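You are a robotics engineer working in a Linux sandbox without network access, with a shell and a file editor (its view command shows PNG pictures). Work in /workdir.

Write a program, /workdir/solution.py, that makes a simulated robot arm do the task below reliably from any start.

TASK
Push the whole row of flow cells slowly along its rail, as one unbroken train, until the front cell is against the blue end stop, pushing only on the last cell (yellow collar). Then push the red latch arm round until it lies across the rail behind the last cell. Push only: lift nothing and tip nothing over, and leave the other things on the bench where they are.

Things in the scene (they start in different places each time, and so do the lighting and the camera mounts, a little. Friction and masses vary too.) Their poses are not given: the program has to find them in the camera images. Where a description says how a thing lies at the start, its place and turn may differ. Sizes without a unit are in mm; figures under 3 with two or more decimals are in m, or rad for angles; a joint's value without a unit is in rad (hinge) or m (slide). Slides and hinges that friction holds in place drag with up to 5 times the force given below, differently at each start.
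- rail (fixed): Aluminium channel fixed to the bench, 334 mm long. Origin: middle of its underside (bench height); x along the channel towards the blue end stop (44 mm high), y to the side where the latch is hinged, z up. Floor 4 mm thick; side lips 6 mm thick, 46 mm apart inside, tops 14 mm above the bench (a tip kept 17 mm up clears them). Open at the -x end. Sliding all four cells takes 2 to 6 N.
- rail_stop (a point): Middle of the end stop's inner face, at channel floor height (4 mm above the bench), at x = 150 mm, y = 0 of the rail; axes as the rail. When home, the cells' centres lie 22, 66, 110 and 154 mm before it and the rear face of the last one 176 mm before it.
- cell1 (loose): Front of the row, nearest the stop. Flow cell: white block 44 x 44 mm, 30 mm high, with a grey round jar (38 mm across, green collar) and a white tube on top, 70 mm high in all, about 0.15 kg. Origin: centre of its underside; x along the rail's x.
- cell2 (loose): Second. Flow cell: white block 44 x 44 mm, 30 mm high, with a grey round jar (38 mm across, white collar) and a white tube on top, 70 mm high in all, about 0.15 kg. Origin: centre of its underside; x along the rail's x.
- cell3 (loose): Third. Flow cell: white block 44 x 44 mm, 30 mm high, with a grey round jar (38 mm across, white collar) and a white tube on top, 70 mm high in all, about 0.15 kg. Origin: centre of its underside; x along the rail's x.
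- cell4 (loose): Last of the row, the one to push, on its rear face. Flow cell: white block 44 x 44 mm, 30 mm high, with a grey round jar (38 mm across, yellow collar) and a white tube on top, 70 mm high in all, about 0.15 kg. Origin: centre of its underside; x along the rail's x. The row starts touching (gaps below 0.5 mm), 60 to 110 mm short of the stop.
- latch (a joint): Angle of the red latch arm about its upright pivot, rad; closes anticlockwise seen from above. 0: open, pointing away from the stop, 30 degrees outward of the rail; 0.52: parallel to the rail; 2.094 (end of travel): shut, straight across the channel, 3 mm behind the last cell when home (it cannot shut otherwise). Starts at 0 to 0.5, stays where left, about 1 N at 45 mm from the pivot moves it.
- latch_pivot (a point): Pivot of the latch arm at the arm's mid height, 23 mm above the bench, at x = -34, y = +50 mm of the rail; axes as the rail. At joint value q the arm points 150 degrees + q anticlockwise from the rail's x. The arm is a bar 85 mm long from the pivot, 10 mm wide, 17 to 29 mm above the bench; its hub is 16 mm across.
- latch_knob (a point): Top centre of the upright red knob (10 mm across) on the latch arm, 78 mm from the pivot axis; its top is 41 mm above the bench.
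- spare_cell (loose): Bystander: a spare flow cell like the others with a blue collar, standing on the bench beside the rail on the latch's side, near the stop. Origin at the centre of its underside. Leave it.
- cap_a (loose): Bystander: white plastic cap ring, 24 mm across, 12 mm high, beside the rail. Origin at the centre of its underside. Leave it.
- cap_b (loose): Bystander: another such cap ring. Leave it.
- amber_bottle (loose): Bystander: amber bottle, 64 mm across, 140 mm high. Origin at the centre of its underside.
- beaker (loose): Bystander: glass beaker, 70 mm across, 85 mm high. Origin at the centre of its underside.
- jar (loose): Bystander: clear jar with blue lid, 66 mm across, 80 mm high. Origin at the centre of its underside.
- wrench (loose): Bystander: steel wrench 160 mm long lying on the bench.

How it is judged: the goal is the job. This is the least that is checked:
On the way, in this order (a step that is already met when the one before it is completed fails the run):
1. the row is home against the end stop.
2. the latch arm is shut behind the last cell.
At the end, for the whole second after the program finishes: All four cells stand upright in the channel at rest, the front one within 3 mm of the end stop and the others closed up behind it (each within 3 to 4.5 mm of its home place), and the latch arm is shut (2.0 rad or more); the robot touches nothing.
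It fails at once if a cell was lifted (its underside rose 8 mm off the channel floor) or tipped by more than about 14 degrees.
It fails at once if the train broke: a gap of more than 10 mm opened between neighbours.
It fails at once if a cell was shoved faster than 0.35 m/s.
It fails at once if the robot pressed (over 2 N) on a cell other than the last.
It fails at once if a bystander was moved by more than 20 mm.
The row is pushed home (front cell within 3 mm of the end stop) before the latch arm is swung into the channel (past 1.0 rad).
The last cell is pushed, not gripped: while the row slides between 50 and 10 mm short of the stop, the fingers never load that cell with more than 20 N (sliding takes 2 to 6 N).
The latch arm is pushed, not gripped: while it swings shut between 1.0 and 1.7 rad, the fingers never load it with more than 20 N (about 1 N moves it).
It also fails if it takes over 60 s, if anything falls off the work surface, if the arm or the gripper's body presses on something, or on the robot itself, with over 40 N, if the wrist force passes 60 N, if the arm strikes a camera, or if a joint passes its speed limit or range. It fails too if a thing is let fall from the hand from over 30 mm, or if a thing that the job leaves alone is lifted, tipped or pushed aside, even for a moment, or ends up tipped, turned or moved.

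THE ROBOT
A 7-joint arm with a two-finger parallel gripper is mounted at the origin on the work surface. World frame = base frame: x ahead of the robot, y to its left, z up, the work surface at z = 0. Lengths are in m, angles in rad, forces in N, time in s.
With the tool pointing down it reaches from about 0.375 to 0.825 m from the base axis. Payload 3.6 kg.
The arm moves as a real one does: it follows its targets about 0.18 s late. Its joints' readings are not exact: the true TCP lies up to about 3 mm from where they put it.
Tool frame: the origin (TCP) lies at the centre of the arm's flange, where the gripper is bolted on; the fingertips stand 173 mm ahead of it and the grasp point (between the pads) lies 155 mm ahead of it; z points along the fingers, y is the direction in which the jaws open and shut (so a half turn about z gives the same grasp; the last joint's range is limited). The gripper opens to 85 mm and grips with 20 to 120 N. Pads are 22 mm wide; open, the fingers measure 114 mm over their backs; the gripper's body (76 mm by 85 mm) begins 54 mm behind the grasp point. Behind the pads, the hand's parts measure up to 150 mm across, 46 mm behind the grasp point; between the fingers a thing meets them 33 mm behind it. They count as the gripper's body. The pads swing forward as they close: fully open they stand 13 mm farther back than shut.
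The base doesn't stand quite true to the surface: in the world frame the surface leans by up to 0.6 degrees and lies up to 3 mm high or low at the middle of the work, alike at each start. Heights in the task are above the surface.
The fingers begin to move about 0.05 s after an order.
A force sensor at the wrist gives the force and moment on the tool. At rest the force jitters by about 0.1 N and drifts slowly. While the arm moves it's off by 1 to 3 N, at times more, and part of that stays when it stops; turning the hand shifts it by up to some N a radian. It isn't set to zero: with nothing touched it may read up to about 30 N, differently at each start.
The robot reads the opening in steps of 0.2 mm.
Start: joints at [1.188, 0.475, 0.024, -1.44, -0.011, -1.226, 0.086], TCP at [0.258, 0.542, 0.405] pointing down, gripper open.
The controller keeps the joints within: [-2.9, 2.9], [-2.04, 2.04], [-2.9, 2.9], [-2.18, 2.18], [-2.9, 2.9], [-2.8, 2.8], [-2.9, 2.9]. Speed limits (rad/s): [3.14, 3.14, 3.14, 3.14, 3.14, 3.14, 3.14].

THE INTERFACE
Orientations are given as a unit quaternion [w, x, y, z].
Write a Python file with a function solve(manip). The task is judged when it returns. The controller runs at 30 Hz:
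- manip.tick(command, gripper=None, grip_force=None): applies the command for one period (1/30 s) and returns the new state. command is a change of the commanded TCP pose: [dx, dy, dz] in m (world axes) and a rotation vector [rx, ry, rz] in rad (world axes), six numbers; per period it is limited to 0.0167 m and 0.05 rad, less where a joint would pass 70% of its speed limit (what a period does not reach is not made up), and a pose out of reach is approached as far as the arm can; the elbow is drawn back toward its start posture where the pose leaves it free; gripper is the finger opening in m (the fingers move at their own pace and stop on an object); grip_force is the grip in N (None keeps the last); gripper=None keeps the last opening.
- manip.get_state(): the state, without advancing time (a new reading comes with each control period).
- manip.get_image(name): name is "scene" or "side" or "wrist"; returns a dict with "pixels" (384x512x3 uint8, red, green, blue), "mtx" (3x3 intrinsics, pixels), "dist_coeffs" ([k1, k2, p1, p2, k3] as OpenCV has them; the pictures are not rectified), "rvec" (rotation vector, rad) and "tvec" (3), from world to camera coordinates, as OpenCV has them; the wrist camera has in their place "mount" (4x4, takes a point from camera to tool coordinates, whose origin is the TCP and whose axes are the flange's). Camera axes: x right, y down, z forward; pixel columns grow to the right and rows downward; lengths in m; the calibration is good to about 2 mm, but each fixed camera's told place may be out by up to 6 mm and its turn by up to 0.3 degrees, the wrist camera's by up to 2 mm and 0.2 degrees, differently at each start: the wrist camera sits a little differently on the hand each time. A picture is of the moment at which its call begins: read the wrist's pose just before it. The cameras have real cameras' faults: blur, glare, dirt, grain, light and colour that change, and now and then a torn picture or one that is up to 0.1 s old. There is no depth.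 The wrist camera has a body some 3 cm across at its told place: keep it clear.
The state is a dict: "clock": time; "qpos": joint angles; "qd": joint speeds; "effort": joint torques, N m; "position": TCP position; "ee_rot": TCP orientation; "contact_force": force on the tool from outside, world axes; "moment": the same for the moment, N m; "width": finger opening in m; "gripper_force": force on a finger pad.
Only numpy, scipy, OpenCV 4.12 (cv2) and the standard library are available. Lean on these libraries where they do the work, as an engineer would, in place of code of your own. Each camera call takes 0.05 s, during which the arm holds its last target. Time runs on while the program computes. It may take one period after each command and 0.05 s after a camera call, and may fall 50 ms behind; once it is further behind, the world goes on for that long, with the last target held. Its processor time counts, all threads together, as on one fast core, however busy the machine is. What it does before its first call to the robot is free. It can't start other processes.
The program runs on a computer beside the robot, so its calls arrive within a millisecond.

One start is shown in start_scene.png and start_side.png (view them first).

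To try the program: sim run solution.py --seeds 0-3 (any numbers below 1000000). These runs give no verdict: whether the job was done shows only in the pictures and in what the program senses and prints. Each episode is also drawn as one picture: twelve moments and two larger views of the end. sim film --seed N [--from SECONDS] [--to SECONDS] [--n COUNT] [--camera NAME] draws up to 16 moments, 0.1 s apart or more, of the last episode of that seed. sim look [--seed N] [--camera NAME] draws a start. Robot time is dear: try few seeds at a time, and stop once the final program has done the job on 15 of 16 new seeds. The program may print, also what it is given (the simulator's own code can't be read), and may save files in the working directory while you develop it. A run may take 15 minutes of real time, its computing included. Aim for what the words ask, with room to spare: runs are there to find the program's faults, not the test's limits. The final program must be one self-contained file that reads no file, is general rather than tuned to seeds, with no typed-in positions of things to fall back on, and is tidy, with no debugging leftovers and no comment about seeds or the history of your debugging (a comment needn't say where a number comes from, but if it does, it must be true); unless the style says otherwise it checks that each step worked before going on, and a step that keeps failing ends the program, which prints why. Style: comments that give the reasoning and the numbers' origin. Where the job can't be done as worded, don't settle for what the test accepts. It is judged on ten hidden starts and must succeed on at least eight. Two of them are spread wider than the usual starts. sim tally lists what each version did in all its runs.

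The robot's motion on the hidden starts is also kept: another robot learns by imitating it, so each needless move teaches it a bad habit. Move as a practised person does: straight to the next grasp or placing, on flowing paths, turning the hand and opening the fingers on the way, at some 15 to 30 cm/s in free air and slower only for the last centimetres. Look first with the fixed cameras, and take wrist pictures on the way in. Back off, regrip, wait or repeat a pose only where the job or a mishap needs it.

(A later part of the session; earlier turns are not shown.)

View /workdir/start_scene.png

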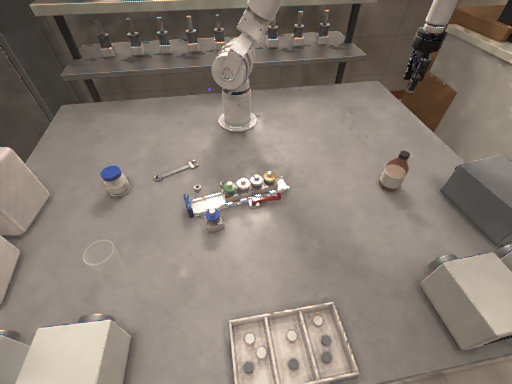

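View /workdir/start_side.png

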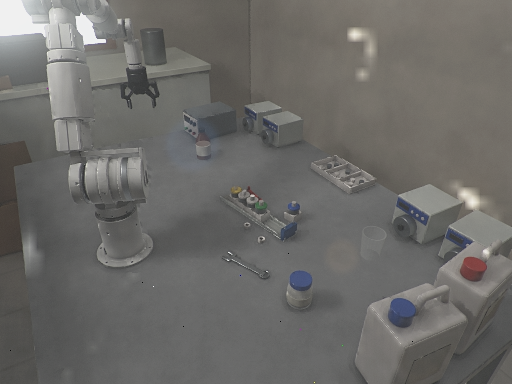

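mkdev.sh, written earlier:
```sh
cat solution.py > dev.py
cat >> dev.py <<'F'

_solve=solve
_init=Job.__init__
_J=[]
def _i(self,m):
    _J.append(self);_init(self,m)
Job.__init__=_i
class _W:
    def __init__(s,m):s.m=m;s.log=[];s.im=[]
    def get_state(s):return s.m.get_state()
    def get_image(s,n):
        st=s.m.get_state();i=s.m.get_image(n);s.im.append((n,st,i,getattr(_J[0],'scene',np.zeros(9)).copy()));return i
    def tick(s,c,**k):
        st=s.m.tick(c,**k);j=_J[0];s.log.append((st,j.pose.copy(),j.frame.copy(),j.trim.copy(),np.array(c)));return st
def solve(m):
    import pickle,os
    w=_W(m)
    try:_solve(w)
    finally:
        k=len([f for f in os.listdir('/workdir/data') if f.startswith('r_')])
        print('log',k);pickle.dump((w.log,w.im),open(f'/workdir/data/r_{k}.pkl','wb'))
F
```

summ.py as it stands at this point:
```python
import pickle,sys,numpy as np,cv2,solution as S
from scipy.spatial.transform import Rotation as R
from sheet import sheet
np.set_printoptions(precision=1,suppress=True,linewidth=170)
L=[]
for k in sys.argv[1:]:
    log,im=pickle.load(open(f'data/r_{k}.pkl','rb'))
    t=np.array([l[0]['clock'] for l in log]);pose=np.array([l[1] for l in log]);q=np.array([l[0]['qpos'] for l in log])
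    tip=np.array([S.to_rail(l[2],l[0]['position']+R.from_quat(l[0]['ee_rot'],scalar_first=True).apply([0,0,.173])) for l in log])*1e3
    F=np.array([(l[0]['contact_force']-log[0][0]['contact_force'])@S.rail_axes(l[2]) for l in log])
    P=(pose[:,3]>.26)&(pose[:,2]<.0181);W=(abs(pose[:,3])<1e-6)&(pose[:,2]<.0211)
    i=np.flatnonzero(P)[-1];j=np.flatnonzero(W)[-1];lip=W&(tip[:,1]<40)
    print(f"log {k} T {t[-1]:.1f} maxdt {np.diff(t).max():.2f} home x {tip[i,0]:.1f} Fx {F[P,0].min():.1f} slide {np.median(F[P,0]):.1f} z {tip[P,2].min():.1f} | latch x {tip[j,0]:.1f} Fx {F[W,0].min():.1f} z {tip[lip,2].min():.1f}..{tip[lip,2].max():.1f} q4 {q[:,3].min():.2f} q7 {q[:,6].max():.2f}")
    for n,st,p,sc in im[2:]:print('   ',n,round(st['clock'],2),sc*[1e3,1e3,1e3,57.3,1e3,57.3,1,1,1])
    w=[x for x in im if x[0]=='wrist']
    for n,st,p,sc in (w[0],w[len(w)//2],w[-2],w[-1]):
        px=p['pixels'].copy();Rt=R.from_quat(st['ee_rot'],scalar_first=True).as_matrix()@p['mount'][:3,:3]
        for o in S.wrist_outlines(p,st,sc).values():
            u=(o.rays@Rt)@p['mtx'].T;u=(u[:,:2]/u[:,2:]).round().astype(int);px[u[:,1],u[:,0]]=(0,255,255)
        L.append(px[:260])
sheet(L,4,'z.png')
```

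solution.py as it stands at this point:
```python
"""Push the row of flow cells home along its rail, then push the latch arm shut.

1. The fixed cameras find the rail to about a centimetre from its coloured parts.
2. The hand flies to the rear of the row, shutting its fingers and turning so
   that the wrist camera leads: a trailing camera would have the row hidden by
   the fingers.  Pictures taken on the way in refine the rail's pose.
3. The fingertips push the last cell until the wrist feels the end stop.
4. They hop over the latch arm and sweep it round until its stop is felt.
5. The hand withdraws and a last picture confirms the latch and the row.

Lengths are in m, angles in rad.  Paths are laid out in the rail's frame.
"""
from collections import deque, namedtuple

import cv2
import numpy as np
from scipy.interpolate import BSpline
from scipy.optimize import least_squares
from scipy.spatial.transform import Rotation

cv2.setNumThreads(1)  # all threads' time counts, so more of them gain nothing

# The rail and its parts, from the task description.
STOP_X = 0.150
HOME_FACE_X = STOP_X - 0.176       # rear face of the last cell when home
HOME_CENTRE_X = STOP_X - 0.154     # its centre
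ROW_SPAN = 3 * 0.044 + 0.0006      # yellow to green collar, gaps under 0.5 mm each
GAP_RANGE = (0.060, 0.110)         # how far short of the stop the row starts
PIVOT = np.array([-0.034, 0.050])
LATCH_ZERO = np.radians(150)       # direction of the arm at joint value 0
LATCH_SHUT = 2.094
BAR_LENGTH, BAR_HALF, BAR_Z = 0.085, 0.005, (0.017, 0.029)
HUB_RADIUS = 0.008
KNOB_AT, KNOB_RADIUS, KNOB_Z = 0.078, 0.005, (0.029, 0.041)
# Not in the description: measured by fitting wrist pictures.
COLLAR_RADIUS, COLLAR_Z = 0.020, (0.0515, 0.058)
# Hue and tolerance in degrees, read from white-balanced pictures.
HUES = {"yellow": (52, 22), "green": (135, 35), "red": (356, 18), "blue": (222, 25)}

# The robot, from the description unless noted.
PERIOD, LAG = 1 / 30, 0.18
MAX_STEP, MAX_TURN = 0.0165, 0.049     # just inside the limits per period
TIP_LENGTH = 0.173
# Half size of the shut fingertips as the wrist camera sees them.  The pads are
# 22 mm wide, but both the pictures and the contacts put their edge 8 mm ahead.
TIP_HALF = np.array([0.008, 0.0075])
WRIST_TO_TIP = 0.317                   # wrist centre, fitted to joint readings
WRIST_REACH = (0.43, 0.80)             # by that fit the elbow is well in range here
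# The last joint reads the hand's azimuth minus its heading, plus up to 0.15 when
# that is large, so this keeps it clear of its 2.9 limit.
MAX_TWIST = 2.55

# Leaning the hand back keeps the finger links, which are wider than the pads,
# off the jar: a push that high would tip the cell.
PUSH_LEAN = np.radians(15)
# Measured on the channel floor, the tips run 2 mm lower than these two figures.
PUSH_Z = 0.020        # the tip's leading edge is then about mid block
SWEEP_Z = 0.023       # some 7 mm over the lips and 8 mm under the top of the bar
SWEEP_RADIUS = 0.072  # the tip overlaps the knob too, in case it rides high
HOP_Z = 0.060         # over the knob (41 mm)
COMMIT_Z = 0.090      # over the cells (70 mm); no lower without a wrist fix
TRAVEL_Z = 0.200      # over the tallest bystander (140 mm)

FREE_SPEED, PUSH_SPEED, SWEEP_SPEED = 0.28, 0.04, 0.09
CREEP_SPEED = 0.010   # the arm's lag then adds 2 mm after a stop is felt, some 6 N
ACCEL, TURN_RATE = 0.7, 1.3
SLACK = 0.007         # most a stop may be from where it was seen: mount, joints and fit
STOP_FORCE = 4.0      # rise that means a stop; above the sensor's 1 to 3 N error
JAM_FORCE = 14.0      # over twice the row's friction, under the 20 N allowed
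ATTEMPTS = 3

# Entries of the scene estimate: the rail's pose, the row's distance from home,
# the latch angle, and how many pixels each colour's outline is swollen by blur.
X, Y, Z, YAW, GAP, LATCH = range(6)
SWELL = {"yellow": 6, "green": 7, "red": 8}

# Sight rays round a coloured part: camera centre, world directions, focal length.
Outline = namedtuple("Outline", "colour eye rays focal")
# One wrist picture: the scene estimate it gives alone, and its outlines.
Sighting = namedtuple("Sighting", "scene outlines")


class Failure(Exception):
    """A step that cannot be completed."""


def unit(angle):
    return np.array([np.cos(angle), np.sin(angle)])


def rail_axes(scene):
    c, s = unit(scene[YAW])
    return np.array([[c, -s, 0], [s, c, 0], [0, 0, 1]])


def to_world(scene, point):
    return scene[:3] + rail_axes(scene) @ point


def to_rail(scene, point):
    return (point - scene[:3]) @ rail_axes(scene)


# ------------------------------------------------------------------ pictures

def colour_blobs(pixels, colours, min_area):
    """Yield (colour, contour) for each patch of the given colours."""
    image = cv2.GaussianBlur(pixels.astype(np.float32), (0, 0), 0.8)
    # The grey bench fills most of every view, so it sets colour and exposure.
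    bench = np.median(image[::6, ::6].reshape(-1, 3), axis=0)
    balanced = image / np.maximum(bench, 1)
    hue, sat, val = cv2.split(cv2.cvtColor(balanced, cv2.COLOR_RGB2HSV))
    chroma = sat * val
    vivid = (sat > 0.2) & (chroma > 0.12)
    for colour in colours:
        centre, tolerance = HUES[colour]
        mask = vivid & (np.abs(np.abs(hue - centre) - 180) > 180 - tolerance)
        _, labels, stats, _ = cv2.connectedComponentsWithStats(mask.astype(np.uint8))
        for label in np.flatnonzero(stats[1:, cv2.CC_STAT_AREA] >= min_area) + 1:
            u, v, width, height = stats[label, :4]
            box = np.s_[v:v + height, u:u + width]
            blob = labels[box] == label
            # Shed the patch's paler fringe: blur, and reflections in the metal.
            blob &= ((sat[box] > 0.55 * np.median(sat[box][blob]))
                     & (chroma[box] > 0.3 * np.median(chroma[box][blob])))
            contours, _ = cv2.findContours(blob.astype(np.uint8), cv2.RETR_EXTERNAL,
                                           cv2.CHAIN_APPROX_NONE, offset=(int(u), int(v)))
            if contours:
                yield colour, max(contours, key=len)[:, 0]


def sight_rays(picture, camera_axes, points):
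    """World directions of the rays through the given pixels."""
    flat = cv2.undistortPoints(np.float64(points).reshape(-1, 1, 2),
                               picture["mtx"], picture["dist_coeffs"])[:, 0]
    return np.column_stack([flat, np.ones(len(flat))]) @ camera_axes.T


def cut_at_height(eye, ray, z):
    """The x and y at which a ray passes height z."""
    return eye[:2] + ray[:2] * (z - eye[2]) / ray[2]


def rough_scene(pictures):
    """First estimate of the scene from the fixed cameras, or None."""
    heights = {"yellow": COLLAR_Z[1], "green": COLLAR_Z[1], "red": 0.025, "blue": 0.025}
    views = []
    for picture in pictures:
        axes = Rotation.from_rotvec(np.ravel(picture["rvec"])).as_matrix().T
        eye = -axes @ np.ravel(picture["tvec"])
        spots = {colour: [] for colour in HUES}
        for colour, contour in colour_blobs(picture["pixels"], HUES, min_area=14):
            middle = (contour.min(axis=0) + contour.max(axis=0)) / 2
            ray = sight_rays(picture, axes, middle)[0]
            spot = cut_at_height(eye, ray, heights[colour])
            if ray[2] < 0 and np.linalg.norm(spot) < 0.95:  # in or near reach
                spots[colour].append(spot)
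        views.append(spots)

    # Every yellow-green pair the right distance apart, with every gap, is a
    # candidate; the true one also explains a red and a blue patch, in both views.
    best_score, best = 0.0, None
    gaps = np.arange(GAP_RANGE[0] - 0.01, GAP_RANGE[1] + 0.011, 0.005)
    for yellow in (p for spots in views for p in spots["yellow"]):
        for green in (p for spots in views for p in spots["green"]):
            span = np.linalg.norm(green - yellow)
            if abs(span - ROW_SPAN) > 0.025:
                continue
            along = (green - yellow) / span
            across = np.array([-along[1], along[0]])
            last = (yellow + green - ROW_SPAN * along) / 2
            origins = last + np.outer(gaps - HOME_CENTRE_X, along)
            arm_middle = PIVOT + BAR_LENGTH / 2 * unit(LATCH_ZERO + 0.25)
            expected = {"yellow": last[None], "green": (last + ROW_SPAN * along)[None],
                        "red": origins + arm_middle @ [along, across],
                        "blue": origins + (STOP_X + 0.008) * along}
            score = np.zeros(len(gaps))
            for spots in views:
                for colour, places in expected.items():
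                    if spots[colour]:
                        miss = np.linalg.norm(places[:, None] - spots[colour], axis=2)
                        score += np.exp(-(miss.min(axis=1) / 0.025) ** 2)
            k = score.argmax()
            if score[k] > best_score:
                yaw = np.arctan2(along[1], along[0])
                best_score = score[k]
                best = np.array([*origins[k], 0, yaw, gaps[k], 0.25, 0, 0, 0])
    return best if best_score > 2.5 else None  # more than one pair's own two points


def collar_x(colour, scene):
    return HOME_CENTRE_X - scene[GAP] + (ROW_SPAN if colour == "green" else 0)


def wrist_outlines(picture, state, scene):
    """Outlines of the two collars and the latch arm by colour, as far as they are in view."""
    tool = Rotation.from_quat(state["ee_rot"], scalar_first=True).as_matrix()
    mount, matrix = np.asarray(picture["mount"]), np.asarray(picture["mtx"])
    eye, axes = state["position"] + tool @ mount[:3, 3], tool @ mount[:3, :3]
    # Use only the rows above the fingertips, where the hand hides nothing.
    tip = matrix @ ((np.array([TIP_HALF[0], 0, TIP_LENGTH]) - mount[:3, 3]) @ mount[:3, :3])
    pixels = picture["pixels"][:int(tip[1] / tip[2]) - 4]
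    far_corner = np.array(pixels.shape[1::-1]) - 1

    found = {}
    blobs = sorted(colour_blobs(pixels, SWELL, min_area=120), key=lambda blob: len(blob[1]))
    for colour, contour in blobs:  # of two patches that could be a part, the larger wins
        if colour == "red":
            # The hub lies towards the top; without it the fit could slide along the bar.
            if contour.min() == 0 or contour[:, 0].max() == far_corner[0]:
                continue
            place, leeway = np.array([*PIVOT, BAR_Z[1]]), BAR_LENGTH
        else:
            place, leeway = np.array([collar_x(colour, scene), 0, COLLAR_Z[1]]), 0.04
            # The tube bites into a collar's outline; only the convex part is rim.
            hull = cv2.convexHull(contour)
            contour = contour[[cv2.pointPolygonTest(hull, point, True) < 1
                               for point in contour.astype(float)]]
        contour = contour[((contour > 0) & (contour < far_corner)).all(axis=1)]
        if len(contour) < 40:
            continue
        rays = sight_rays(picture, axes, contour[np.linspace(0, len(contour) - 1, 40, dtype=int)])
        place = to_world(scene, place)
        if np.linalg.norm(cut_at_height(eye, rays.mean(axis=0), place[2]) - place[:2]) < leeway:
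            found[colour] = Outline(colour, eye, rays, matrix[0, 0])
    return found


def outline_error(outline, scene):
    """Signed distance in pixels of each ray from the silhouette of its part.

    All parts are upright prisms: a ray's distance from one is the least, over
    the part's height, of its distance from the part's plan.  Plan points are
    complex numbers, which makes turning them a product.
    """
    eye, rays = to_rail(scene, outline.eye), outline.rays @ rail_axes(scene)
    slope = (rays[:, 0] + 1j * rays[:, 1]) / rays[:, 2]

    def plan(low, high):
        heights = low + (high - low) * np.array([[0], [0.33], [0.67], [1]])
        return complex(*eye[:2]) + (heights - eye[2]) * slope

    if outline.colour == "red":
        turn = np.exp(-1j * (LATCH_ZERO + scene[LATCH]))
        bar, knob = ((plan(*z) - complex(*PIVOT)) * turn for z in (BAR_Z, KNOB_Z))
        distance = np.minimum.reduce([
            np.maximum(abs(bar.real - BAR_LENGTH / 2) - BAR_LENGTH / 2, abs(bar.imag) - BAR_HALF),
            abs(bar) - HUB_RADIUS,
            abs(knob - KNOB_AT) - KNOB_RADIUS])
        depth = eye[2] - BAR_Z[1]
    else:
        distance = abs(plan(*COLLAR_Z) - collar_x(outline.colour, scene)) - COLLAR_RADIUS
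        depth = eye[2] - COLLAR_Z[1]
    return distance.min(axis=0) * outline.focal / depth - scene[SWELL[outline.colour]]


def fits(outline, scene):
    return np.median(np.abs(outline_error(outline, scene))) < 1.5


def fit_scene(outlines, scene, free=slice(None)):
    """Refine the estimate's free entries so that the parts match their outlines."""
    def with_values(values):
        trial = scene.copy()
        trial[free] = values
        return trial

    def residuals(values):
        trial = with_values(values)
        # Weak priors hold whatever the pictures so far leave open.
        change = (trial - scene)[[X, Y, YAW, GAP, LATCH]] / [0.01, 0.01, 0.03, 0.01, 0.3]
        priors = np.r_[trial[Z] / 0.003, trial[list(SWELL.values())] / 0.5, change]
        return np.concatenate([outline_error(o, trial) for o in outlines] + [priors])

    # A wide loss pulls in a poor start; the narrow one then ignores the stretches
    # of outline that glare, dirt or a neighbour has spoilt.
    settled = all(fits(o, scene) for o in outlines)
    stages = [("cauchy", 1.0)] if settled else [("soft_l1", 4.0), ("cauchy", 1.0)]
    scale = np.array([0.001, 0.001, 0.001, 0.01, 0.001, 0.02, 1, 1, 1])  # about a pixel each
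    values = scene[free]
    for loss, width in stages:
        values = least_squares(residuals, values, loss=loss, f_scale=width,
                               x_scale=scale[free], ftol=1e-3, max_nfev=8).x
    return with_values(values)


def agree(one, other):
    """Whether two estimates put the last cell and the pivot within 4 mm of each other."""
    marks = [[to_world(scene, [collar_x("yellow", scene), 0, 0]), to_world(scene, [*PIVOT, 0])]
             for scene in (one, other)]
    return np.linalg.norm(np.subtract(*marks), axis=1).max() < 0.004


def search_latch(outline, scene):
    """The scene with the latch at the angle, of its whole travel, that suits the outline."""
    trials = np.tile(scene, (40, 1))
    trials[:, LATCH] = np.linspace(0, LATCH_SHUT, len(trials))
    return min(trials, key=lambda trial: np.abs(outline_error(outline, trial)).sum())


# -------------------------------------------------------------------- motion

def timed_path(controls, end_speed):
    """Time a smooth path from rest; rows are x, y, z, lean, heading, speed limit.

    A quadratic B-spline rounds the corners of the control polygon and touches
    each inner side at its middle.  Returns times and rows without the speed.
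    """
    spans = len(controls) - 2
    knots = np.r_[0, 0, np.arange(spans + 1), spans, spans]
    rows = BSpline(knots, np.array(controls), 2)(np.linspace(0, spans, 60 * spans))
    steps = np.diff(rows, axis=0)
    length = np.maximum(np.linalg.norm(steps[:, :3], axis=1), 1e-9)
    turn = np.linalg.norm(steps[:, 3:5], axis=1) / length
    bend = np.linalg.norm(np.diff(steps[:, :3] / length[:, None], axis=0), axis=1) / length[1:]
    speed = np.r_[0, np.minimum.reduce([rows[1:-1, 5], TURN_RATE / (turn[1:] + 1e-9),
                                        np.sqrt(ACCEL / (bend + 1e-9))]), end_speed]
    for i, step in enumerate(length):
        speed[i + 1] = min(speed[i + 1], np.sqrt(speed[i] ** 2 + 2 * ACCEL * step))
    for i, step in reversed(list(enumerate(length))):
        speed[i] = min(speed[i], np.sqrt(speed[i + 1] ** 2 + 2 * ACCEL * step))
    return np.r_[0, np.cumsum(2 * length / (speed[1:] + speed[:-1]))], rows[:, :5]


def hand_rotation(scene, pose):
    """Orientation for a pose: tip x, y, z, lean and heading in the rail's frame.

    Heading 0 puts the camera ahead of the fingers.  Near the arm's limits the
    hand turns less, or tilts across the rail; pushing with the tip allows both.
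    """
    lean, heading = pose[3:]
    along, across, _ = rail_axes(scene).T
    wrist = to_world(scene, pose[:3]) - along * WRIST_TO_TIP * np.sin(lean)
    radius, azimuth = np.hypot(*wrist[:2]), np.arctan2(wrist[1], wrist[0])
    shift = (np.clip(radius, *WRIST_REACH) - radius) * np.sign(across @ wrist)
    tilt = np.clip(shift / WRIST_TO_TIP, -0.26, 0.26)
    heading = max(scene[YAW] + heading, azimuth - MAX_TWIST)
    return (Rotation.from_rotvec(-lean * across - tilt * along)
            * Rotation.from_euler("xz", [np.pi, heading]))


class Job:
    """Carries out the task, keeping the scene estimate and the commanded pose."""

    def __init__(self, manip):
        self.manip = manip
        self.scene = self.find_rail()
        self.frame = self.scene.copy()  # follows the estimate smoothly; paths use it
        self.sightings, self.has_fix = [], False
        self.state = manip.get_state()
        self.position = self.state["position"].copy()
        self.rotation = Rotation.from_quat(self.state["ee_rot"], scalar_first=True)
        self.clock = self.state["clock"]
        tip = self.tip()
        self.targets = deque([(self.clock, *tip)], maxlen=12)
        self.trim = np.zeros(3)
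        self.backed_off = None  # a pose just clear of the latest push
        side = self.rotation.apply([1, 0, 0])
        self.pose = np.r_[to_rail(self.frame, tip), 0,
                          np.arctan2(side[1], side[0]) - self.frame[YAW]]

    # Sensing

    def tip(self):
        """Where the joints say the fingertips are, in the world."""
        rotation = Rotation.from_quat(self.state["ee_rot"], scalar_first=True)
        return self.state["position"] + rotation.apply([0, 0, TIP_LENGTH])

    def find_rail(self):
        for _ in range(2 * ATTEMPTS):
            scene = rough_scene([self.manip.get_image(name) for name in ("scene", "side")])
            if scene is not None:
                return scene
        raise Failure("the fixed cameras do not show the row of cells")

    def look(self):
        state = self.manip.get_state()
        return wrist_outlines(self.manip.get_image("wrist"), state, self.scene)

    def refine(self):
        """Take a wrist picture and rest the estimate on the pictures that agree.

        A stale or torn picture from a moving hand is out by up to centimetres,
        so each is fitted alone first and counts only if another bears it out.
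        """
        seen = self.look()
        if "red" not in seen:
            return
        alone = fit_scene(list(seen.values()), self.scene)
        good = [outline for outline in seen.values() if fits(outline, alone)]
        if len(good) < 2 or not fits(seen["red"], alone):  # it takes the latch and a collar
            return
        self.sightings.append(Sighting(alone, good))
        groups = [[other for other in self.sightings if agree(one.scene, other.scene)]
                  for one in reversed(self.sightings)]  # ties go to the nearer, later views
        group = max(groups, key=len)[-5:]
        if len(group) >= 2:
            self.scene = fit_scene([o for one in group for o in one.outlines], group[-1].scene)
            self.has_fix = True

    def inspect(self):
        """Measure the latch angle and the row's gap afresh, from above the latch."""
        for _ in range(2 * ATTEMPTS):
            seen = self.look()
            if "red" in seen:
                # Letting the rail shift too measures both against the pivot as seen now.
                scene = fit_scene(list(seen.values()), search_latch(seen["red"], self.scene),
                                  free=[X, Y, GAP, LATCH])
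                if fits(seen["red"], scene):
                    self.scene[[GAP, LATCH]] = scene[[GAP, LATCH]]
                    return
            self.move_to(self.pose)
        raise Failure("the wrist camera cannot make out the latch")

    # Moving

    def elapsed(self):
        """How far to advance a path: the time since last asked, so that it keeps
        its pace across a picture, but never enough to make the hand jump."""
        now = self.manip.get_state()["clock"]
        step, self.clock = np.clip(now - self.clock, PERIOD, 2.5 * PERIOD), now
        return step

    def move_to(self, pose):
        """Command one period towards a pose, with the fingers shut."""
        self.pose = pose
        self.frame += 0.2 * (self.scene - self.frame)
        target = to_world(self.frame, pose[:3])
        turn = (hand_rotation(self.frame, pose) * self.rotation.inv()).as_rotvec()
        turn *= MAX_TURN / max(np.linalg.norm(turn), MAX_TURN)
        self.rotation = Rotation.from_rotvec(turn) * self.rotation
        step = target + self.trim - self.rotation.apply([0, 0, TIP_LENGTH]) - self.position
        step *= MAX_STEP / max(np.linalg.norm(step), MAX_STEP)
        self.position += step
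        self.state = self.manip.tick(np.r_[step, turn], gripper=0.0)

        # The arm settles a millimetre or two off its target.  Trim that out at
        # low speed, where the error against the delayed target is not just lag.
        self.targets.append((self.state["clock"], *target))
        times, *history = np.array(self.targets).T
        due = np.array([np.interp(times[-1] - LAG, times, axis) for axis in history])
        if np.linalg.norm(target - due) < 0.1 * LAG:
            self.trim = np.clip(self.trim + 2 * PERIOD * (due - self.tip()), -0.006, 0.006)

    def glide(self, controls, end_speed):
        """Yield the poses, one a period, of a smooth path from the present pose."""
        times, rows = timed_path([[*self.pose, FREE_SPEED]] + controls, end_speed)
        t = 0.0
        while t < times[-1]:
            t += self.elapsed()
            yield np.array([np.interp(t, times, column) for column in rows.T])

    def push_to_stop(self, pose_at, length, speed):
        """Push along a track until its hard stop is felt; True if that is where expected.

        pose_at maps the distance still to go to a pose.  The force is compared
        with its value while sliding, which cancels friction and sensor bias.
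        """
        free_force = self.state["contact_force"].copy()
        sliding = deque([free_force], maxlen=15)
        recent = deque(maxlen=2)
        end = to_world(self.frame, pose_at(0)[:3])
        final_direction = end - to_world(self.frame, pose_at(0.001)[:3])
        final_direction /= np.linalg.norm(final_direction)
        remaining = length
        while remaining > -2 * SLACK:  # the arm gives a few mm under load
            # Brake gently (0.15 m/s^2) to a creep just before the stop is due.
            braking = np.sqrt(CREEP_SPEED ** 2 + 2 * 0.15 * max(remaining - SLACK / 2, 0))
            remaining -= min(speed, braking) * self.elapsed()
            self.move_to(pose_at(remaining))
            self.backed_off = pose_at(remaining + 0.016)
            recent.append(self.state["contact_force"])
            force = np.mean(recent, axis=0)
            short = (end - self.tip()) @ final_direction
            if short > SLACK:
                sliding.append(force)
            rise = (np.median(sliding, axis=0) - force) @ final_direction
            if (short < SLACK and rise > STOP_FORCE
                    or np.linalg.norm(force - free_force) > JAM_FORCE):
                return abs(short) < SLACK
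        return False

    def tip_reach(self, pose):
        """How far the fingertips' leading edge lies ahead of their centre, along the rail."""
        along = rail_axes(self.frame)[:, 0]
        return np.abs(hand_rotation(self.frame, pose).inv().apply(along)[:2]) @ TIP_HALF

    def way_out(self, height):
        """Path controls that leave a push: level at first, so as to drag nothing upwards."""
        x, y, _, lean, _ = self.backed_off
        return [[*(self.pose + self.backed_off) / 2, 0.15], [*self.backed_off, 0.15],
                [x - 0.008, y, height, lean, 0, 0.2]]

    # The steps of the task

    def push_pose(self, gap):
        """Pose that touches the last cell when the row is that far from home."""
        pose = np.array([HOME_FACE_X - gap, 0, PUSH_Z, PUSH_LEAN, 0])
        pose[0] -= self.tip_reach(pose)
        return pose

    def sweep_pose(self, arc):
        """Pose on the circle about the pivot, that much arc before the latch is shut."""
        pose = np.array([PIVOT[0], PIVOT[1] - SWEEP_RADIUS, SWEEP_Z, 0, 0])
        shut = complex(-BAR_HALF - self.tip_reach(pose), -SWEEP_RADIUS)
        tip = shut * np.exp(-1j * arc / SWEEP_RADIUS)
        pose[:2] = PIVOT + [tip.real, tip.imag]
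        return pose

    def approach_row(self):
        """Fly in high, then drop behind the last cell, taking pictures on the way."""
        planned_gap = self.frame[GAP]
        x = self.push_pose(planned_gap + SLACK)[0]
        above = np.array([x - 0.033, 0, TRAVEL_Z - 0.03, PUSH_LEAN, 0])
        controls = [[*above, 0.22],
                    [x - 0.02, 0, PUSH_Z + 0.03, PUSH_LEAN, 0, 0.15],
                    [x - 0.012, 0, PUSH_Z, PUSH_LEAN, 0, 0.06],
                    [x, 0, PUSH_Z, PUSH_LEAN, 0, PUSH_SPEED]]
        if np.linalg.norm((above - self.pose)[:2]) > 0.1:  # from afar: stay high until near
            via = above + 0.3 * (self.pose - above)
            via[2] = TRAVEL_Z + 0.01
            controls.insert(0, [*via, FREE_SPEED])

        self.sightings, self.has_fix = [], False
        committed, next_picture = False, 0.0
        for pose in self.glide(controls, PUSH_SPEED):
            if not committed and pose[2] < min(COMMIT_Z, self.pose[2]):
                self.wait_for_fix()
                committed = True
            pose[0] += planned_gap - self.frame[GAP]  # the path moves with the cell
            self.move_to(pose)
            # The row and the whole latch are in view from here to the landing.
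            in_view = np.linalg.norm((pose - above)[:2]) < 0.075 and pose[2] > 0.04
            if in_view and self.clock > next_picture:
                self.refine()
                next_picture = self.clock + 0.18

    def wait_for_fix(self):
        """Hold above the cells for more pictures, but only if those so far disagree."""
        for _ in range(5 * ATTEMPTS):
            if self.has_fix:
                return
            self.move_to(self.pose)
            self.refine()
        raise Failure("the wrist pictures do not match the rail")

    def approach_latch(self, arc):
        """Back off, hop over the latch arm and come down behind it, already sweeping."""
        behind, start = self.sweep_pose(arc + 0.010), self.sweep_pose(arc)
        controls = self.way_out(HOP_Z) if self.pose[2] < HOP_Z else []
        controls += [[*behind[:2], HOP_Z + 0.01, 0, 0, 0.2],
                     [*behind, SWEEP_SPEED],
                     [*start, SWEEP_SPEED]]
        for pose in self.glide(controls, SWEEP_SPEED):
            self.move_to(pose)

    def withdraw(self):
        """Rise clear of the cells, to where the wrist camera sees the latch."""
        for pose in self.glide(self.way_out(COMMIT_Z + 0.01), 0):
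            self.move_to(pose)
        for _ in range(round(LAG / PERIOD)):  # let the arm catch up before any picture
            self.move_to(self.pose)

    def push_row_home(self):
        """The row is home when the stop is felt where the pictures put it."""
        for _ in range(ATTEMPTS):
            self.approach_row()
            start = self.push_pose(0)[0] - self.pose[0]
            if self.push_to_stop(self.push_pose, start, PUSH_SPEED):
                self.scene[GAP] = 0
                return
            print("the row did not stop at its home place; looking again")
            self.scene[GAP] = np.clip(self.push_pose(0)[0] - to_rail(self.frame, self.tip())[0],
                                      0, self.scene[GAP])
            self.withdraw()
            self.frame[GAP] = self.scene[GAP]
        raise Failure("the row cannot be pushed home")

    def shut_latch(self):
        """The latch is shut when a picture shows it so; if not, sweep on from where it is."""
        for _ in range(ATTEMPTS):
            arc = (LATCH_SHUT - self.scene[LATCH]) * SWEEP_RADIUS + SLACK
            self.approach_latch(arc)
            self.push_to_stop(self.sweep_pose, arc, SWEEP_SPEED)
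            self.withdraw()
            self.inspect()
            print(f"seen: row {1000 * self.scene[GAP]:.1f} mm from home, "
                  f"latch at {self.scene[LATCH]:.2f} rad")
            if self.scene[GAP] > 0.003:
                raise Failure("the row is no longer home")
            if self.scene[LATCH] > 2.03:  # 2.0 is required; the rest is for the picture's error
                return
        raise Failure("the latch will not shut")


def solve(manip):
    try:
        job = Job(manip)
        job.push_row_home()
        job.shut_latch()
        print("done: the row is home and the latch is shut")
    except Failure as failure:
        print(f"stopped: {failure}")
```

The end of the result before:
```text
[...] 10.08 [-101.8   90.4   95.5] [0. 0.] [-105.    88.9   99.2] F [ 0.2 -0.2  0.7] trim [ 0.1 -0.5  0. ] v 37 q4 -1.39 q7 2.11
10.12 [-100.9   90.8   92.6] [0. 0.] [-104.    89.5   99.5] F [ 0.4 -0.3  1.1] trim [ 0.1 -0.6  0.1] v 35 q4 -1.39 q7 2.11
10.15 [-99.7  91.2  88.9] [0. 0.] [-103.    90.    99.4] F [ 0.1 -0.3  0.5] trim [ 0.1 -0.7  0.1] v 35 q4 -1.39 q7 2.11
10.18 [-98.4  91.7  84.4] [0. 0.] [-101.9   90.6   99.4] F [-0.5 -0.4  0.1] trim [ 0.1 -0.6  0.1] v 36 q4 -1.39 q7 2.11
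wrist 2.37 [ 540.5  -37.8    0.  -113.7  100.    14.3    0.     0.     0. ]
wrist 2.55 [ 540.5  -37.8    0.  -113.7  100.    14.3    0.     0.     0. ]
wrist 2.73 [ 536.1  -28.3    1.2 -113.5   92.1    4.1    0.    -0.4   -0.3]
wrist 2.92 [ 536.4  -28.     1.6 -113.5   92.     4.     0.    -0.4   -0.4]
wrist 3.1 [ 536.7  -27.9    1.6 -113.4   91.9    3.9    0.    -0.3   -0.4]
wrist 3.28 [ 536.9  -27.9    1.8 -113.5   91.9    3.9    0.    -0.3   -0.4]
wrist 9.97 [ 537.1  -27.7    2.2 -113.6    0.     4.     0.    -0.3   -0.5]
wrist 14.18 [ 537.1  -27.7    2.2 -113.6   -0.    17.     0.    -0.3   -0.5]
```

```bash
cd /workdir; python3 - <<'E'
s=open('solution.py').read()
def rep(a,b):
    global s
    assert s.count(a)==1,a
    s=s.replace(a,b)
rep('''SWEEP_RADIUS = 0.072  # the tip overlaps the knob too, in case it rides high
HOP_Z = 0.060         # over the knob (41 mm)
''','''# The fingers widen at about the height of the knob's top and could ride up on it.
# They reach some 20 mm from their axis there and the knob begins 73 mm out.
SWEEP_RADIUS = 0.048
HOP_Z = 0.055         # well over the bar (29 mm), even with the corners rounded
''')
rep("SWEEP_SPEED = 0.28, 0.04, 0.09","SWEEP_SPEED = 0.28, 0.04, 0.07")
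open('solution.py','w').write(s)
E
sh mkdev.sh; sim run dev.py --seeds 104,106,102,5; sed -i 's/pose\[:,2\]<.0181/pose[:,2]<.0201/; s/pose\[:,2\]<.0211/pose[:,2]<.0231/; s/^    for n,st,p,sc in im\[2:\].*/    print("   sweep F (every 4th):",F[W][::4].round(0).astype(int).tolist()); H=np.arange(i+8,np.flatnonzero(W)[0]); print("   hop max|F|",abs(F[H]).max(0),"min z over bar",tip[H][(tip[H,1]>35)\&(tip[H,1]<70),2].min().round(1))/' summ.py; python3 summ.py 9 10 11 12
```

```text
seed 104: ran (15.78 s)
  peaks (forces smoothed over 0.04 s; joint_speed as a share of its limit): {'wrist_N': 22.32, 'joint_speed': 0.29}
  printed:
    seen: row -0.4 mm from home, latch at 0.29 rad
    seen: row -0.3 mm from home, latch at 0.46 rad
    seen: row -0.3 mm from home, latch at 1.10 rad
    stopped: the latch will not shut
    log 11
seed 106: ran (11.75 s)
  peaks (forces smoothed over 0.04 s; joint_speed as a share of its limit): {'wrist_N': 13.95, 'joint_speed': 0.24}
  printed:
    seen: row -0.7 mm from home, latch at 2.09 rad
    done: the row is home and the latch is shut
    log 9
seed 102: ran (14.62 s)
  peaks (forces smoothed over 0.04 s; joint_speed as a share of its limit): {'wrist_N': 19.08, 'joint_speed': 0.3}
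  printed:
    seen: row 0.7 mm from home, latch at 0.60 rad
    seen: row 0.9 mm from home, latch at 0.78 rad
    seen: row 1.0 mm from home, latch at 0.98 rad
    stopped: the latch will not shut
    log 12
seed 5: ran (12.62 s)
  peaks (forces smoothed over 0.04 s; joint_speed as a share of its limit): {'wrist_N': 11.95, 'joint_speed': 0.31}
  printed:
    seen: row -0.2 mm from home, latch at 2.09 rad
    done: the row is home and the latch is shut
    log 10
seed 5 drawn, picture: /workdir/pics/film_29_5.png
seed 102 drawn, picture: /workdir/pics/film_29_102.png
seed 104 drawn, picture: /workdir/pics/film_29_104.png
seed 106 drawn, picture: /workdir/pics/film_29_106.png
4 run
log 9 T 10.4 maxdt 0.08 home x -34.2 Fx -7.5 slide -0.9 z 16.8 | latch x -48.4 Fx -12.7 z 20.8..24.0 q4 -1.67 q7 1.80
   sweep F (every 4th): [[0, 1, 1], [1, 0, 0], [4, 5, 11], [4, 5, 11], [6, 6, 10], [9, 9, 7], [7, 10, 4], [4, 9, 4], [3, 8, 3], [-1, 5, 1], [-2, 5, -1], [-4, 2, -4], [-3, 0, -3], [-3, 0, -3], [-12, 0, -2], [-10, -1, -2]]
   hop max|F| [2.3 1.1 1.3] min z over bar 60.2
log 10 T 11.3 maxdt 0.08 home x -35.5 Fx -7.9 slide -1.7 z 17.3 | latch x -49.4 Fx -12.2 z 19.7..24.3 q4 -1.85 q7 2.32
   sweep F (every 4th): [[0, 1, 0], [0, 1, 0], [3, 5, 14], [3, 6, 5], [2, 6, 1], [1, 5, 0], [-1, 4, 0], [-1, 4, -1], [-1, 5, -2], [-1, 4, -1], [-2, 4, 0], [-2, 3, 1], [-2, 3, 1], [-2, 3, 0], [-10, 1, 0], [-11, 1, 0]]
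   hop max|F| [2.  2.5 0.8] min z over bar 57.4
Traceback (most recent call last):
  File "/workdir/summ.py", line 13, in <module>
    print(f"log {k} T {t[-1]:.1f} maxdt {np.diff(t).max():.2f} home x {tip[i,0]:.1f} Fx {F[P,0].min():.1f} slide {np.median(F[P,0]):.1f} z {tip[P,2].min():.1f} | latch x {tip[j,0]:.1f} Fx {F[W,0].min():.1f} z {tip[lip,2].min():.1f}..{tip[lip,2].max():.1f} q4 {q[:,3].min():.2f} q7 {q[:,6].max():.2f}")
                                                                                                                                                                                                                  ~~~~~~~~~~~~~~^^
ValueError: zero-size array to reduction operation minimum which has no identity
```

```bash
cd /workdir; cat > t7.py <<'E'
import pickle,sys,numpy as np,solution as S
from scipy.spatial.transform import Rotation as R
np.set_printoptions(precision=1,suppress=True,linewidth=170)
for k in range(13):
    log,im=pickle.load(open(f'data/r_{k}.pkl','rb'))
    pose=np.array([l[1] for l in log]);t=np.array([l[0]['clock'] for l in log])
    tip=np.array([S.to_rail(l[2],l[0]['position']+R.from_quat(l[0]['ee_rot'],scalar_first=True).apply([0,0,.173])) for l in log])*1e3
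    F=np.array([(l[0]['contact_force']-log[0][0]['contact_force'])@S.rail_axes(l[2]) for l in log])
    i=np.flatnonzero((abs(pose[:,3])<1e-6)&(t>5)&(tip[:,2]<31))[0];q=log[i][2][5]
    rot=np.exp(-1j*(S.LATCH_ZERO+q));print('log',k,'q',round(q,2),'Z',round(log[i][2][2]*1e3,1),'width',log[i][0]['width'],log[i][0]['gripper_force'])
    for j in range(i,i+12):
        p=(complex(*tip[j,:2])-complex(-34,50))*rot;f=complex(*F[j,:2])*rot
        M=(log[j][0]['moment']-log[i][0]['moment'])@S.rail_axes(log[j][2])
        print(f"   r {p.real:.1f} n {p.imag:.1f} z {tip[j,2]:.1f}  Fr {f.real:.1f} Fn {f.imag:.1f} Fz {F[j,2]:.1f}",np.round(M*1e3))
E
python3 t7.py; sim film --seed 104 --from 7.9 --to 8.9 --n 6 --camera wrist
```

```text
log 0 q 0.43 Z 1.0 width 0.0 0.0
   r 66.3 n -29.0 z 28.7  Fr -1.6 Fn -1.0 Fz -1.0 [0. 0. 0.]
   r 66.8 n -27.5 z 26.5  Fr -1.5 Fn -0.8 Fz -1.2 [-8. 27. 10.]
   r 67.4 n -25.9 z 24.9  Fr -1.4 Fn -0.7 Fz -1.0 [-4. 26. -5.]
   r 68.1 n -23.9 z 23.5  Fr -1.3 Fn -0.8 Fz 0.5 [ 8. 22. -9.]
   r 68.9 n -21.5 z 21.8  Fr -0.3 Fn -1.5 Fz 0.3 [41. 48. -7.]
   r 69.3 n -19.2 z 20.2  Fr -1.6 Fn -3.8 Fz 2.5 [ 418. -194.   -2.]
   r 69.5 n -17.0 z 19.1  Fr -1.5 Fn -3.8 Fz 1.9 [ 459. -144.    5.]
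   r 70.0 n -14.0 z 18.4  Fr -3.1 Fn -3.4 Fz 1.3 [ 463. -369.   21.]
   r 70.6 n -10.8 z 17.9  Fr -3.2 Fn -3.8 Fz 0.4 [ 597. -439.   57.]
   r 71.1 n -7.7 z 17.7  Fr -3.9 Fn -4.4 Fz -0.2 [ 637. -488.   58.]
   r 71.5 n -4.6 z 17.8  Fr -4.0 Fn -3.6 Fz -0.5 [ 647. -457.   59.]
   r 71.9 n -1.5 z 17.9  Fr -3.8 Fn -4.5 Fz -0.5 [ 685. -396.   61.]
log 1 q 0.03 Z 2.4 width 0.0 0.0
   r 68.6 n -29.5 z 29.5  Fr -0.3 Fn -0.2 Fz -0.6 [0. 0. 0.]
   r 68.8 n -28.1 z 27.2  Fr 0.2 Fn -0.6 Fz -1.2 [-6.  9.  7.]
   r 69.1 n -26.5 z 25.4  Fr -0.5 Fn -0.3 Fz -0.6 [7. 2. 0.]
   r 69.6 n -24.6 z 24.0  Fr -0.2 Fn -0.7 Fz 0.3 [-3.  6.  3.]
   r 70.1 n -22.3 z 23.0  Fr -0.9 Fn -0.7 Fz 1.1 [ 129. -190.   10.]
   r 70.2 n -20.8 z 22.2  Fr -0.9 Fn -1.8 Fz 5.5 [ 250. -286.    4.]
   r 70.6 n -18.8 z 21.2  Fr -0.7 Fn -3.1 Fz 6.0 [ 326. -378.   16.]
   r 71.0 n -15.6 z 19.9  Fr -0.9 Fn -3.3 Fz 5.3 [ 371. -430.   17.]
   r 71.2 n -12.2 z 18.9  Fr -1.6 Fn -2.9 Fz 4.7 [ 306. -453.   32.]
   r 71.5 n -8.8 z 18.2  Fr -1.5 Fn -3.0 Fz 2.0 [ 392. -423.   41.]
   r 71.7 n -5.3 z 17.6  Fr -1.9 Fn -2.7 Fz 0.8 [ 393. -493.   35.]
   r 71.9 n -1.8 z 17.3  Fr -2.0 Fn -3.5 Fz 0.5 [ 387. -545.   36.]
log 2 q 0.34 Z 1.5 width 0.0 0.0
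   r 67.2 n -28.5 z 30.1  Fr 0.9 Fn 0.6 Fz -0.5 [0. 0. 0.]
   r 67.4 n -26.9 z 27.5  Fr 1.0 Fn 0.3 Fz 0.1 [-21. -13.  10.]
   r 67.7 n -25.0 z 25.4  Fr 0.1 Fn 0.3 Fz 0.2 [-32. -49.   9.]
   r 68.4 n -23.0 z 23.2  Fr 0.4 Fn 0.2 Fz 1.5 [ 18. -58.  -2.]
   r 69.6 n -20.2 z 20.4  Fr 0.5 Fn -0.5 Fz -0.3 [ -4. -18.   8.]
   r 70.5 n -17.5 z 18.5  Fr -0.3 Fn -2.0 Fz 0.5 [ 245. -267.   23.]
   r 71.1 n -14.9 z 17.7  Fr -0.6 Fn -1.6 Fz 1.1 [ 236. -288.   19.]
   r 71.5 n -12.2 z 17.4  Fr -0.7 Fn -2.0 Fz 0.5 [ 254. -286.   23.]
   r 72.0 n -9.4 z 17.3  Fr -0.2 Fn -1.2 Fz 0.0 [ 262. -254.   20.]
   r 72.5 n -6.5 z 17.4  Fr -0.3 Fn -1.5 Fz -0.5 [ 283. -237.   16.]
   r 72.9 n -3.7 z 17.6  Fr 0.5 Fn -1.8 Fz -0.9 [ 334. -283.   46.]
   r 73.1 n -0.9 z 18.0  Fr 0.1 Fn -2.0 Fz -0.6 [ 380. -258.   35.]
log 3 q 0.24 Z 3.3 width 0.0 0.0
   r 68.6 n -28.9 z 29.0  Fr -0.3 Fn 0.1 Fz -1.0 [0. 0. 0.]
   r 69.1 n -27.3 z 26.7  Fr -0.2 Fn 0.1 Fz -0.7 [5. 1. 6.]
   r 69.6 n -25.6 z 25.0  Fr 0.1 Fn 0.1 Fz -0.4 [ 9. 32.  3.]
   r 69.7 n -23.6 z 23.5  Fr -0.7 Fn -0.0 Fz -0.4 [ 17. -10.  -1.]
   r 69.8 n -21.1 z 21.7  Fr -0.8 Fn -0.5 Fz -0.8 [12. -8.  1.]
   r 70.0 n -18.5 z 20.2  Fr -0.7 Fn -2.2 Fz 1.6 [ 222. -122.   12.]
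   r 70.4 n -15.8 z 19.2  Fr -1.1 Fn -2.4 Fz 1.1 [ 193. -177.   13.]
   r 70.9 n -12.9 z 18.7  Fr -1.6 Fn -2.3 Fz 1.0 [ 177. -250.    9.]
   r 71.1 n -9.9 z 18.4  Fr -1.4 Fn -1.8 Fz 0.3 [ 154. -359.   25.]
   r 71.3 n -7.0 z 18.3  Fr -1.9 Fn -2.0 Fz -0.2 [ 168. -440.   32.]
   r 71.6 n -4.0 z 18.4  Fr -2.0 Fn -2.4 Fz -0.5 [ 192. -380.   22.]
   r 72.0 n -1.0 z 18.5  Fr -1.5 Fn -1.7 Fz -1.1 [ 202. -224.   17.]
log 4 q 0.18 Z 1.1 width 0.0 0.0
   r 68.0 n -29.8 z 29.9  Fr -1.0 Fn 0.2 Fz -0.6 [0. 0. 0.]
   r 68.1 n -28.5 z 27.4  Fr -1.3 Fn 0.1 Fz -0.6 [ -4. -19. -15.]
   r 68.4 n -26.9 z 25.5  Fr -0.8 Fn 0.2 Fz -0.6 [ -0. -10.  -4.]
   r 68.9 n -24.9 z 24.0  Fr -0.3 Fn 0.5 Fz -0.0 [ 5. -4.  5.]
   r 69.6 n -22.5 z 22.9  Fr -0.9 Fn 0.4 Fz -0.1 [-10.   1. -13.]
   r 70.2 n -20.0 z 21.8  Fr -1.3 Fn -1.5 Fz 2.2 [ 168. -186.   10.]
   r 70.7 n -17.2 z 20.6  Fr -1.6 Fn -1.4 Fz 3.0 [ 182. -147.    7.]
   r 71.1 n -14.1 z 19.2  Fr -1.6 Fn -1.6 Fz 1.0 [ 232. -120.   -4.]
   r 71.4 n -10.6 z 17.9  Fr -1.4 Fn -0.9 Fz 0.0 [ 168. -122.   -0.]
   r 71.6 n -7.1 z 17.3  Fr -1.4 Fn -0.2 Fz 0.2 [ 178. -182.    9.]
   r 72.0 n -3.8 z 17.0  Fr -1.5 Fn -1.4 Fz 0.3 [ 165. -243.    6.]
   r 72.3 n -0.5 z 17.0  Fr -1.5 Fn -0.6 Fz -0.5 [ 166. -194.    7.]
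log 5 q 0.28 Z 2.6 width 0.0 0.0
   r 67.8 n -28.4 z 28.8  Fr 0.4 Fn -0.6 Fz -0.7 [0. 0. 0.]
   r 67.9 n -26.9 z 26.7  Fr 0.2 Fn -0.6 Fz -0.8 [  2. -23.   6.]
   r 68.1 n -25.4 z 25.0  Fr -0.2 Fn -1.2 Fz -0.6 [ 22. -43.  -8.]
   r 68.5 n -23.5 z 23.7  Fr -0.0 Fn -0.1 Fz 1.0 [ 16. -34.  -7.]
   r 69.1 n -21.2 z 22.0  Fr 0.4 Fn -0.3 Fz 1.7 [ 179. -101.   -1.]
   r 69.4 n -18.7 z 20.5  Fr -0.8 Fn -2.1 Fz 2.1 [ 184. -331.   18.]
   r 69.8 n -15.8 z 19.3  Fr -2.2 Fn -1.5 Fz 1.9 [ 144. -438.   21.]
   r 70.2 n -12.8 z 18.6  Fr -2.3 Fn -2.0 Fz 1.9 [ 165. -473.   29.]
   r 70.9 n -9.9 z 18.2  Fr -2.2 Fn -1.3 Fz 0.2 [ 191. -403.   14.]
   r 72.0 n -6.7 z 18.0  Fr -0.4 Fn -1.2 Fz -0.4 [ 213. -192.   20.]
   r 72.9 n -3.7 z 18.0  Fr -0.5 Fn -1.6 Fz -0.8 [ 229. -194.    1.]
   r 73.5 n -0.7 z 18.1  Fr -0.9 Fn -1.9 Fz -0.7 [ 243. -208.   -1.]
log 6 q 0.09 Z -1.2 width 0.0 0.0
   r 67.2 n -28.5 z 28.6  Fr 0.5 Fn -0.1 Fz -0.3 [0. 0. 0.]
   r 67.4 n -26.7 z 26.5  Fr 0.2 Fn -0.6 Fz 0.2 [ 11. -14.  11.]
   r 67.9 n -24.6 z 24.8  Fr 0.3 Fn 0.0 Fz 0.6 [-8. 12. 16.]
   r 68.8 n -22.1 z 22.9  Fr 0.3 Fn -0.7 Fz 0.4 [36. -3.  4.]
   r 69.5 n -19.6 z 21.1  Fr -0.3 Fn -2.7 Fz 3.4 [ 245. -317.   41.]
   r 70.3 n -16.7 z 19.7  Fr -0.3 Fn -2.4 Fz 1.1 [ 281. -312.   22.]
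   r 71.2 n -13.5 z 18.7  Fr -0.5 Fn -2.0 Fz 0.6 [ 260. -346.   39.]
   r 71.9 n -10.3 z 18.1  Fr -0.7 Fn -1.9 Fz 0.7 [ 241. -357.   40.]
   r 72.4 n -7.2 z 17.9  Fr -0.9 Fn -2.7 Fz 0.4 [ 270. -386.   33.]
   r 72.7 n -4.2 z 17.9  Fr -1.5 Fn -2.4 Fz 0.2 [ 259. -389.   37.]
   r 72.9 n -1.2 z 18.0  Fr -1.9 Fn -2.3 Fz 0.2 [ 278. -454.   39.]
   r 72.9 n 1.8 z 18.3  Fr -1.6 Fn -2.5 Fz -0.4 [ 273. -446.   41.]
log 7 q 0.24 Z 3.7 width 0.0 0.0
   r 67.7 n -25.8 z 29.7  Fr -0.8 Fn -0.8 Fz 0.2 [0. 0. 0.]
   r 67.8 n -24.2 z 27.8  Fr -0.6 Fn -0.6 Fz 0.5 [-17.   4.  12.]
   r 68.2 n -22.2 z 25.9  Fr -0.7 Fn -1.4 Fz 1.1 [16. -3. 13.]
   r 68.8 n -19.6 z 23.5  Fr -0.8 Fn -1.5 Fz 0.4 [12. -2. 14.]
   r 69.3 n -16.8 z 21.5  Fr -1.8 Fn -2.4 Fz 9.4 [ 203. -321.   41.]
   r 69.3 n -15.7 z 21.6  Fr -3.5 Fn -5.9 Fz 10.9 [ 503. -463.   18.]
   r 69.5 n -13.4 z 21.7  Fr -3.5 Fn -3.6 Fz 9.2 [ 290. -706.   65.]
   r 69.4 n -10.9 z 21.6  Fr -2.9 Fn -3.8 Fz 11.2 [ 360. -579.   47.]
   r 69.3 n -8.4 z 21.6  Fr -2.9 Fn -3.6 Fz 10.1 [ 384. -680.   74.]
   r 69.0 n -5.8 z 21.7  Fr -3.1 Fn -4.4 Fz 10.0 [ 466. -639.   90.]
   r 68.7 n -3.1 z 21.8  Fr -3.4 Fn -4.7 Fz 9.0 [ 548. -681.  108.]
   r 68.1 n -0.3 z 21.8  Fr -3.1 Fn -4.9 Fz 8.9 [ 595. -720.  124.]
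log 8 q 0.07 Z 2.2 width 0.0 0.0
   r 68.6 n -26.5 z 29.3  Fr -0.1 Fn -0.1 Fz 0.1 [0. 0. 0.]
   r 68.9 n -24.9 z 27.5  Fr -0.3 Fn -0.4 Fz 0.2 [-0.  6. -4.]
   r 69.3 n -22.9 z 26.1  Fr -0.3 Fn -0.1 Fz 0.1 [ 2. 14. 11.]
   r 69.9 n -20.5 z 24.9  Fr -0.3 Fn -0.2 Fz 0.7 [-2. 16.  6.]
   r 70.4 n -17.9 z 23.6  Fr -1.1 Fn -2.2 Fz 2.2 [ 320. -232.    1.]
   r 70.5 n -16.0 z 22.8  Fr -1.2 Fn -0.6 Fz 12.3 [ 100. -154.   18.]
   r 70.5 n -14.3 z 22.5  Fr -0.9 Fn -1.5 Fz 15.7 [ 144. -235.   22.]
   r 70.5 n -12.4 z 22.5  Fr -1.3 Fn -2.4 Fz 16.6 [ 153. -395.   47.]
   r 70.4 n -10.6 z 22.5  Fr -1.7 Fn -4.1 Fz 16.8 [ 204. -637.   73.]
   r 70.1 n -7.8 z 22.4  Fr -2.3 Fn -3.9 Fz 17.7 [ 260. -573.   72.]
   r 69.8 n -4.8 z 22.4  Fr -2.2 Fn -3.0 Fz 17.3 [ 295. -615.  104.]
   r 69.5 n -2.6 z 22.4  Fr -5.1 Fn -3.2 Fz 18.6 [  126. -1100.   176.]
log 9 q 0.24 Z 3.7 width 0.0 0.0
   r 42.2 n -26.4 z 30.1  Fr -0.7 Fn -0.4 Fz -0.4 [0. 0. 0.]
   r 42.7 n -25.1 z 28.1  Fr -1.1 Fn -0.4 Fz 0.1 [-8. -5. -3.]
   r 43.2 n -23.6 z 26.6  Fr -1.0 Fn -0.4 Fz 0.2 [-1. -2.  6.]
   r 43.9 n -22.0 z 25.2  Fr -0.7 Fn -0.9 Fz 1.2 [12.  1. -9.]
   r 44.6 n -20.0 z 23.4  Fr -0.4 Fn -0.7 Fz 0.9 [ 4. 14.  3.]
   r 45.1 n -18.0 z 21.7  Fr -1.1 Fn -3.4 Fz 8.0 [ 444. -330.   20.]
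   r 45.1 n -17.6 z 21.6  Fr -2.0 Fn -6.2 Fz 11.2 [ 617. -499.   17.]
   r 45.3 n -15.9 z 21.7  Fr -3.8 Fn -5.7 Fz 10.4 [ 577. -738.   52.]
   r 45.3 n -14.2 z 21.7  Fr -2.1 Fn -5.4 Fz 11.1 [ 669. -533.   27.]
   r 45.3 n -12.2 z 21.7  Fr -2.8 Fn -5.8 Fz 11.2 [ 693. -654.   50.]
   r 45.2 n -10.1 z 21.8  Fr -2.7 Fn -5.8 Fz 11.1 [ 755. -670.   44.]
   r 45.1 n -8.0 z 21.9  Fr -1.9 Fn -5.7 Fz 10.6 [ 839. -601.   63.]
log 10 q 0.47 Z 1.5 width 0.0 0.0
   r 42.4 n -26.4 z 29.6  Fr -0.2 Fn -1.1 Fz -1.2 [0. 0. 0.]
   r 42.9 n -25.1 z 27.7  Fr -0.3 Fn -1.1 Fz -0.5 [-15.  20.  -8.]
   r 43.5 n -23.6 z 26.2  Fr 0.1 Fn -1.2 Fz -0.5 [-9. 28. -8.]
   r 44.2 n -22.0 z 25.0  Fr -0.2 Fn -1.0 Fz -0.3 [10.  7. -7.]
   r 44.9 n -20.1 z 24.0  Fr -0.1 Fn -0.9 Fz 0.1 [-15.  17. -11.]
   r 45.4 n -18.3 z 22.9  Fr -1.0 Fn -2.5 Fz 7.3 [ 268. -258.   15.]
   r 45.6 n -17.7 z 22.6  Fr -3.2 Fn -5.1 Fz 14.4 [ 452. -712.   44.]
   r 45.7 n -16.1 z 22.0  Fr -0.5 Fn -5.0 Fz 7.7 [ 604. -146.   15.]
   r 46.1 n -13.9 z 21.2  Fr -1.5 Fn -5.9 Fz 6.8 [ 704. -337.   45.]
   r 46.5 n -11.3 z 20.6  Fr -2.5 Fn -6.2 Fz 6.1 [ 720. -497.   57.]
   r 46.6 n -8.9 z 20.2  Fr -2.5 Fn -6.0 Fz 5.0 [ 738. -533.   71.]
   r 46.6 n -6.4 z 20.0  Fr -2.4 Fn -6.1 Fz 4.3 [ 776. -545.   67.]
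log 11 q 0.07 Z 2.2 width 0.0 0.0
   r 43.8 n -26.3 z 29.1  Fr 0.2 Fn -0.1 Fz -0.1 [0. 0. 0.]
   r 44.3 n -24.8 z 27.3  Fr 0.1 Fn -0.5 Fz 0.1 [ 1.  3. 16.]
   r 45.0 n -22.9 z 25.9  Fr -0.4 Fn -0.5 Fz -0.1 [7. 9. 3.]
   r 45.7 n -20.9 z 24.8  Fr 0.0 Fn -0.0 Fz 0.3 [-4.  8.  6.]
   r 46.4 n -18.7 z 23.9  Fr -0.2 Fn -0.2 Fz 0.7 [-11.  16.   2.]
   r 46.6 n -17.6 z 23.4  Fr -0.7 Fn -1.5 Fz 8.1 [ 273. -219.   19.]
   r 46.7 n -16.6 z 23.0  Fr -1.7 Fn -2.9 Fz 14.1 [ 303. -394.   30.]
   r 46.6 n -16.0 z 22.8  Fr -0.1 Fn -3.7 Fz 18.8 [ 428. -187.   22.]
   r 46.8 n -14.4 z 22.8  Fr -2.8 Fn -4.6 Fz 20.0 [ 361. -671.   61.]
   r 46.8 n -12.1 z 22.7  Fr -2.9 Fn -4.6 Fz 21.4 [ 344. -834.   73.]
   r 46.7 n -9.7 z 22.7  Fr -2.9 Fn -4.2 Fz 20.9 [ 343. -821.   84.]
   r 46.5 n -7.9 z 22.7  Fr -2.8 Fn -4.4 Fz 21.2 [ 276. -902.  102.]
log 12 q 0.32 Z 0.9 width 0.0 0.0
   r 42.7 n -26.3 z 29.3  Fr 0.1 Fn -0.5 Fz -0.9 [0. 0. 0.]
   r 43.2 n -24.7 z 27.4  Fr 0.3 Fn -0.3 Fz -0.8 [-2.  4. -3.]
   r 43.9 n -22.9 z 26.0  Fr -0.3 Fn -0.6 Fz -0.6 [-12.  18.  -6.]
   r 44.7 n -20.8 z 24.9  Fr 0.4 Fn -0.5 Fz 0.2 [-15.  22.  -5.]
   r 45.5 n -18.7 z 23.9  Fr -0.1 Fn -1.5 Fz 2.4 [ 301. -203.    6.]
   r 45.5 n -17.9 z 23.3  Fr -3.8 Fn -6.8 Fz 10.0 [ 614. -495.   16.]
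   r 45.7 n -16.4 z 22.7  Fr -1.5 Fn -3.0 Fz 15.5 [ 307. -421.   30.]
   r 45.7 n -15.1 z 22.5  Fr -0.3 Fn -3.7 Fz 18.7 [ 337. -257.   24.]
   r 45.7 n -13.6 z 22.6  Fr -1.8 Fn -5.0 Fz 18.6 [ 496. -433.   27.]
   r 45.9 n -11.7 z 22.5  Fr -4.1 Fn -4.5 Fz 18.3 [ 414. -900.   96.]
   r 46.1 n -9.9 z 21.9  Fr -1.9 Fn -3.8 Fz 8.2 [ 491. -419.   42.]
   r 46.6 n -8.3 z 21.1  Fr -2.7 Fn -4.2 Fz 5.7 [ 580. -632.   61.]
picture: /workdir/pics/part_0_104.png
```

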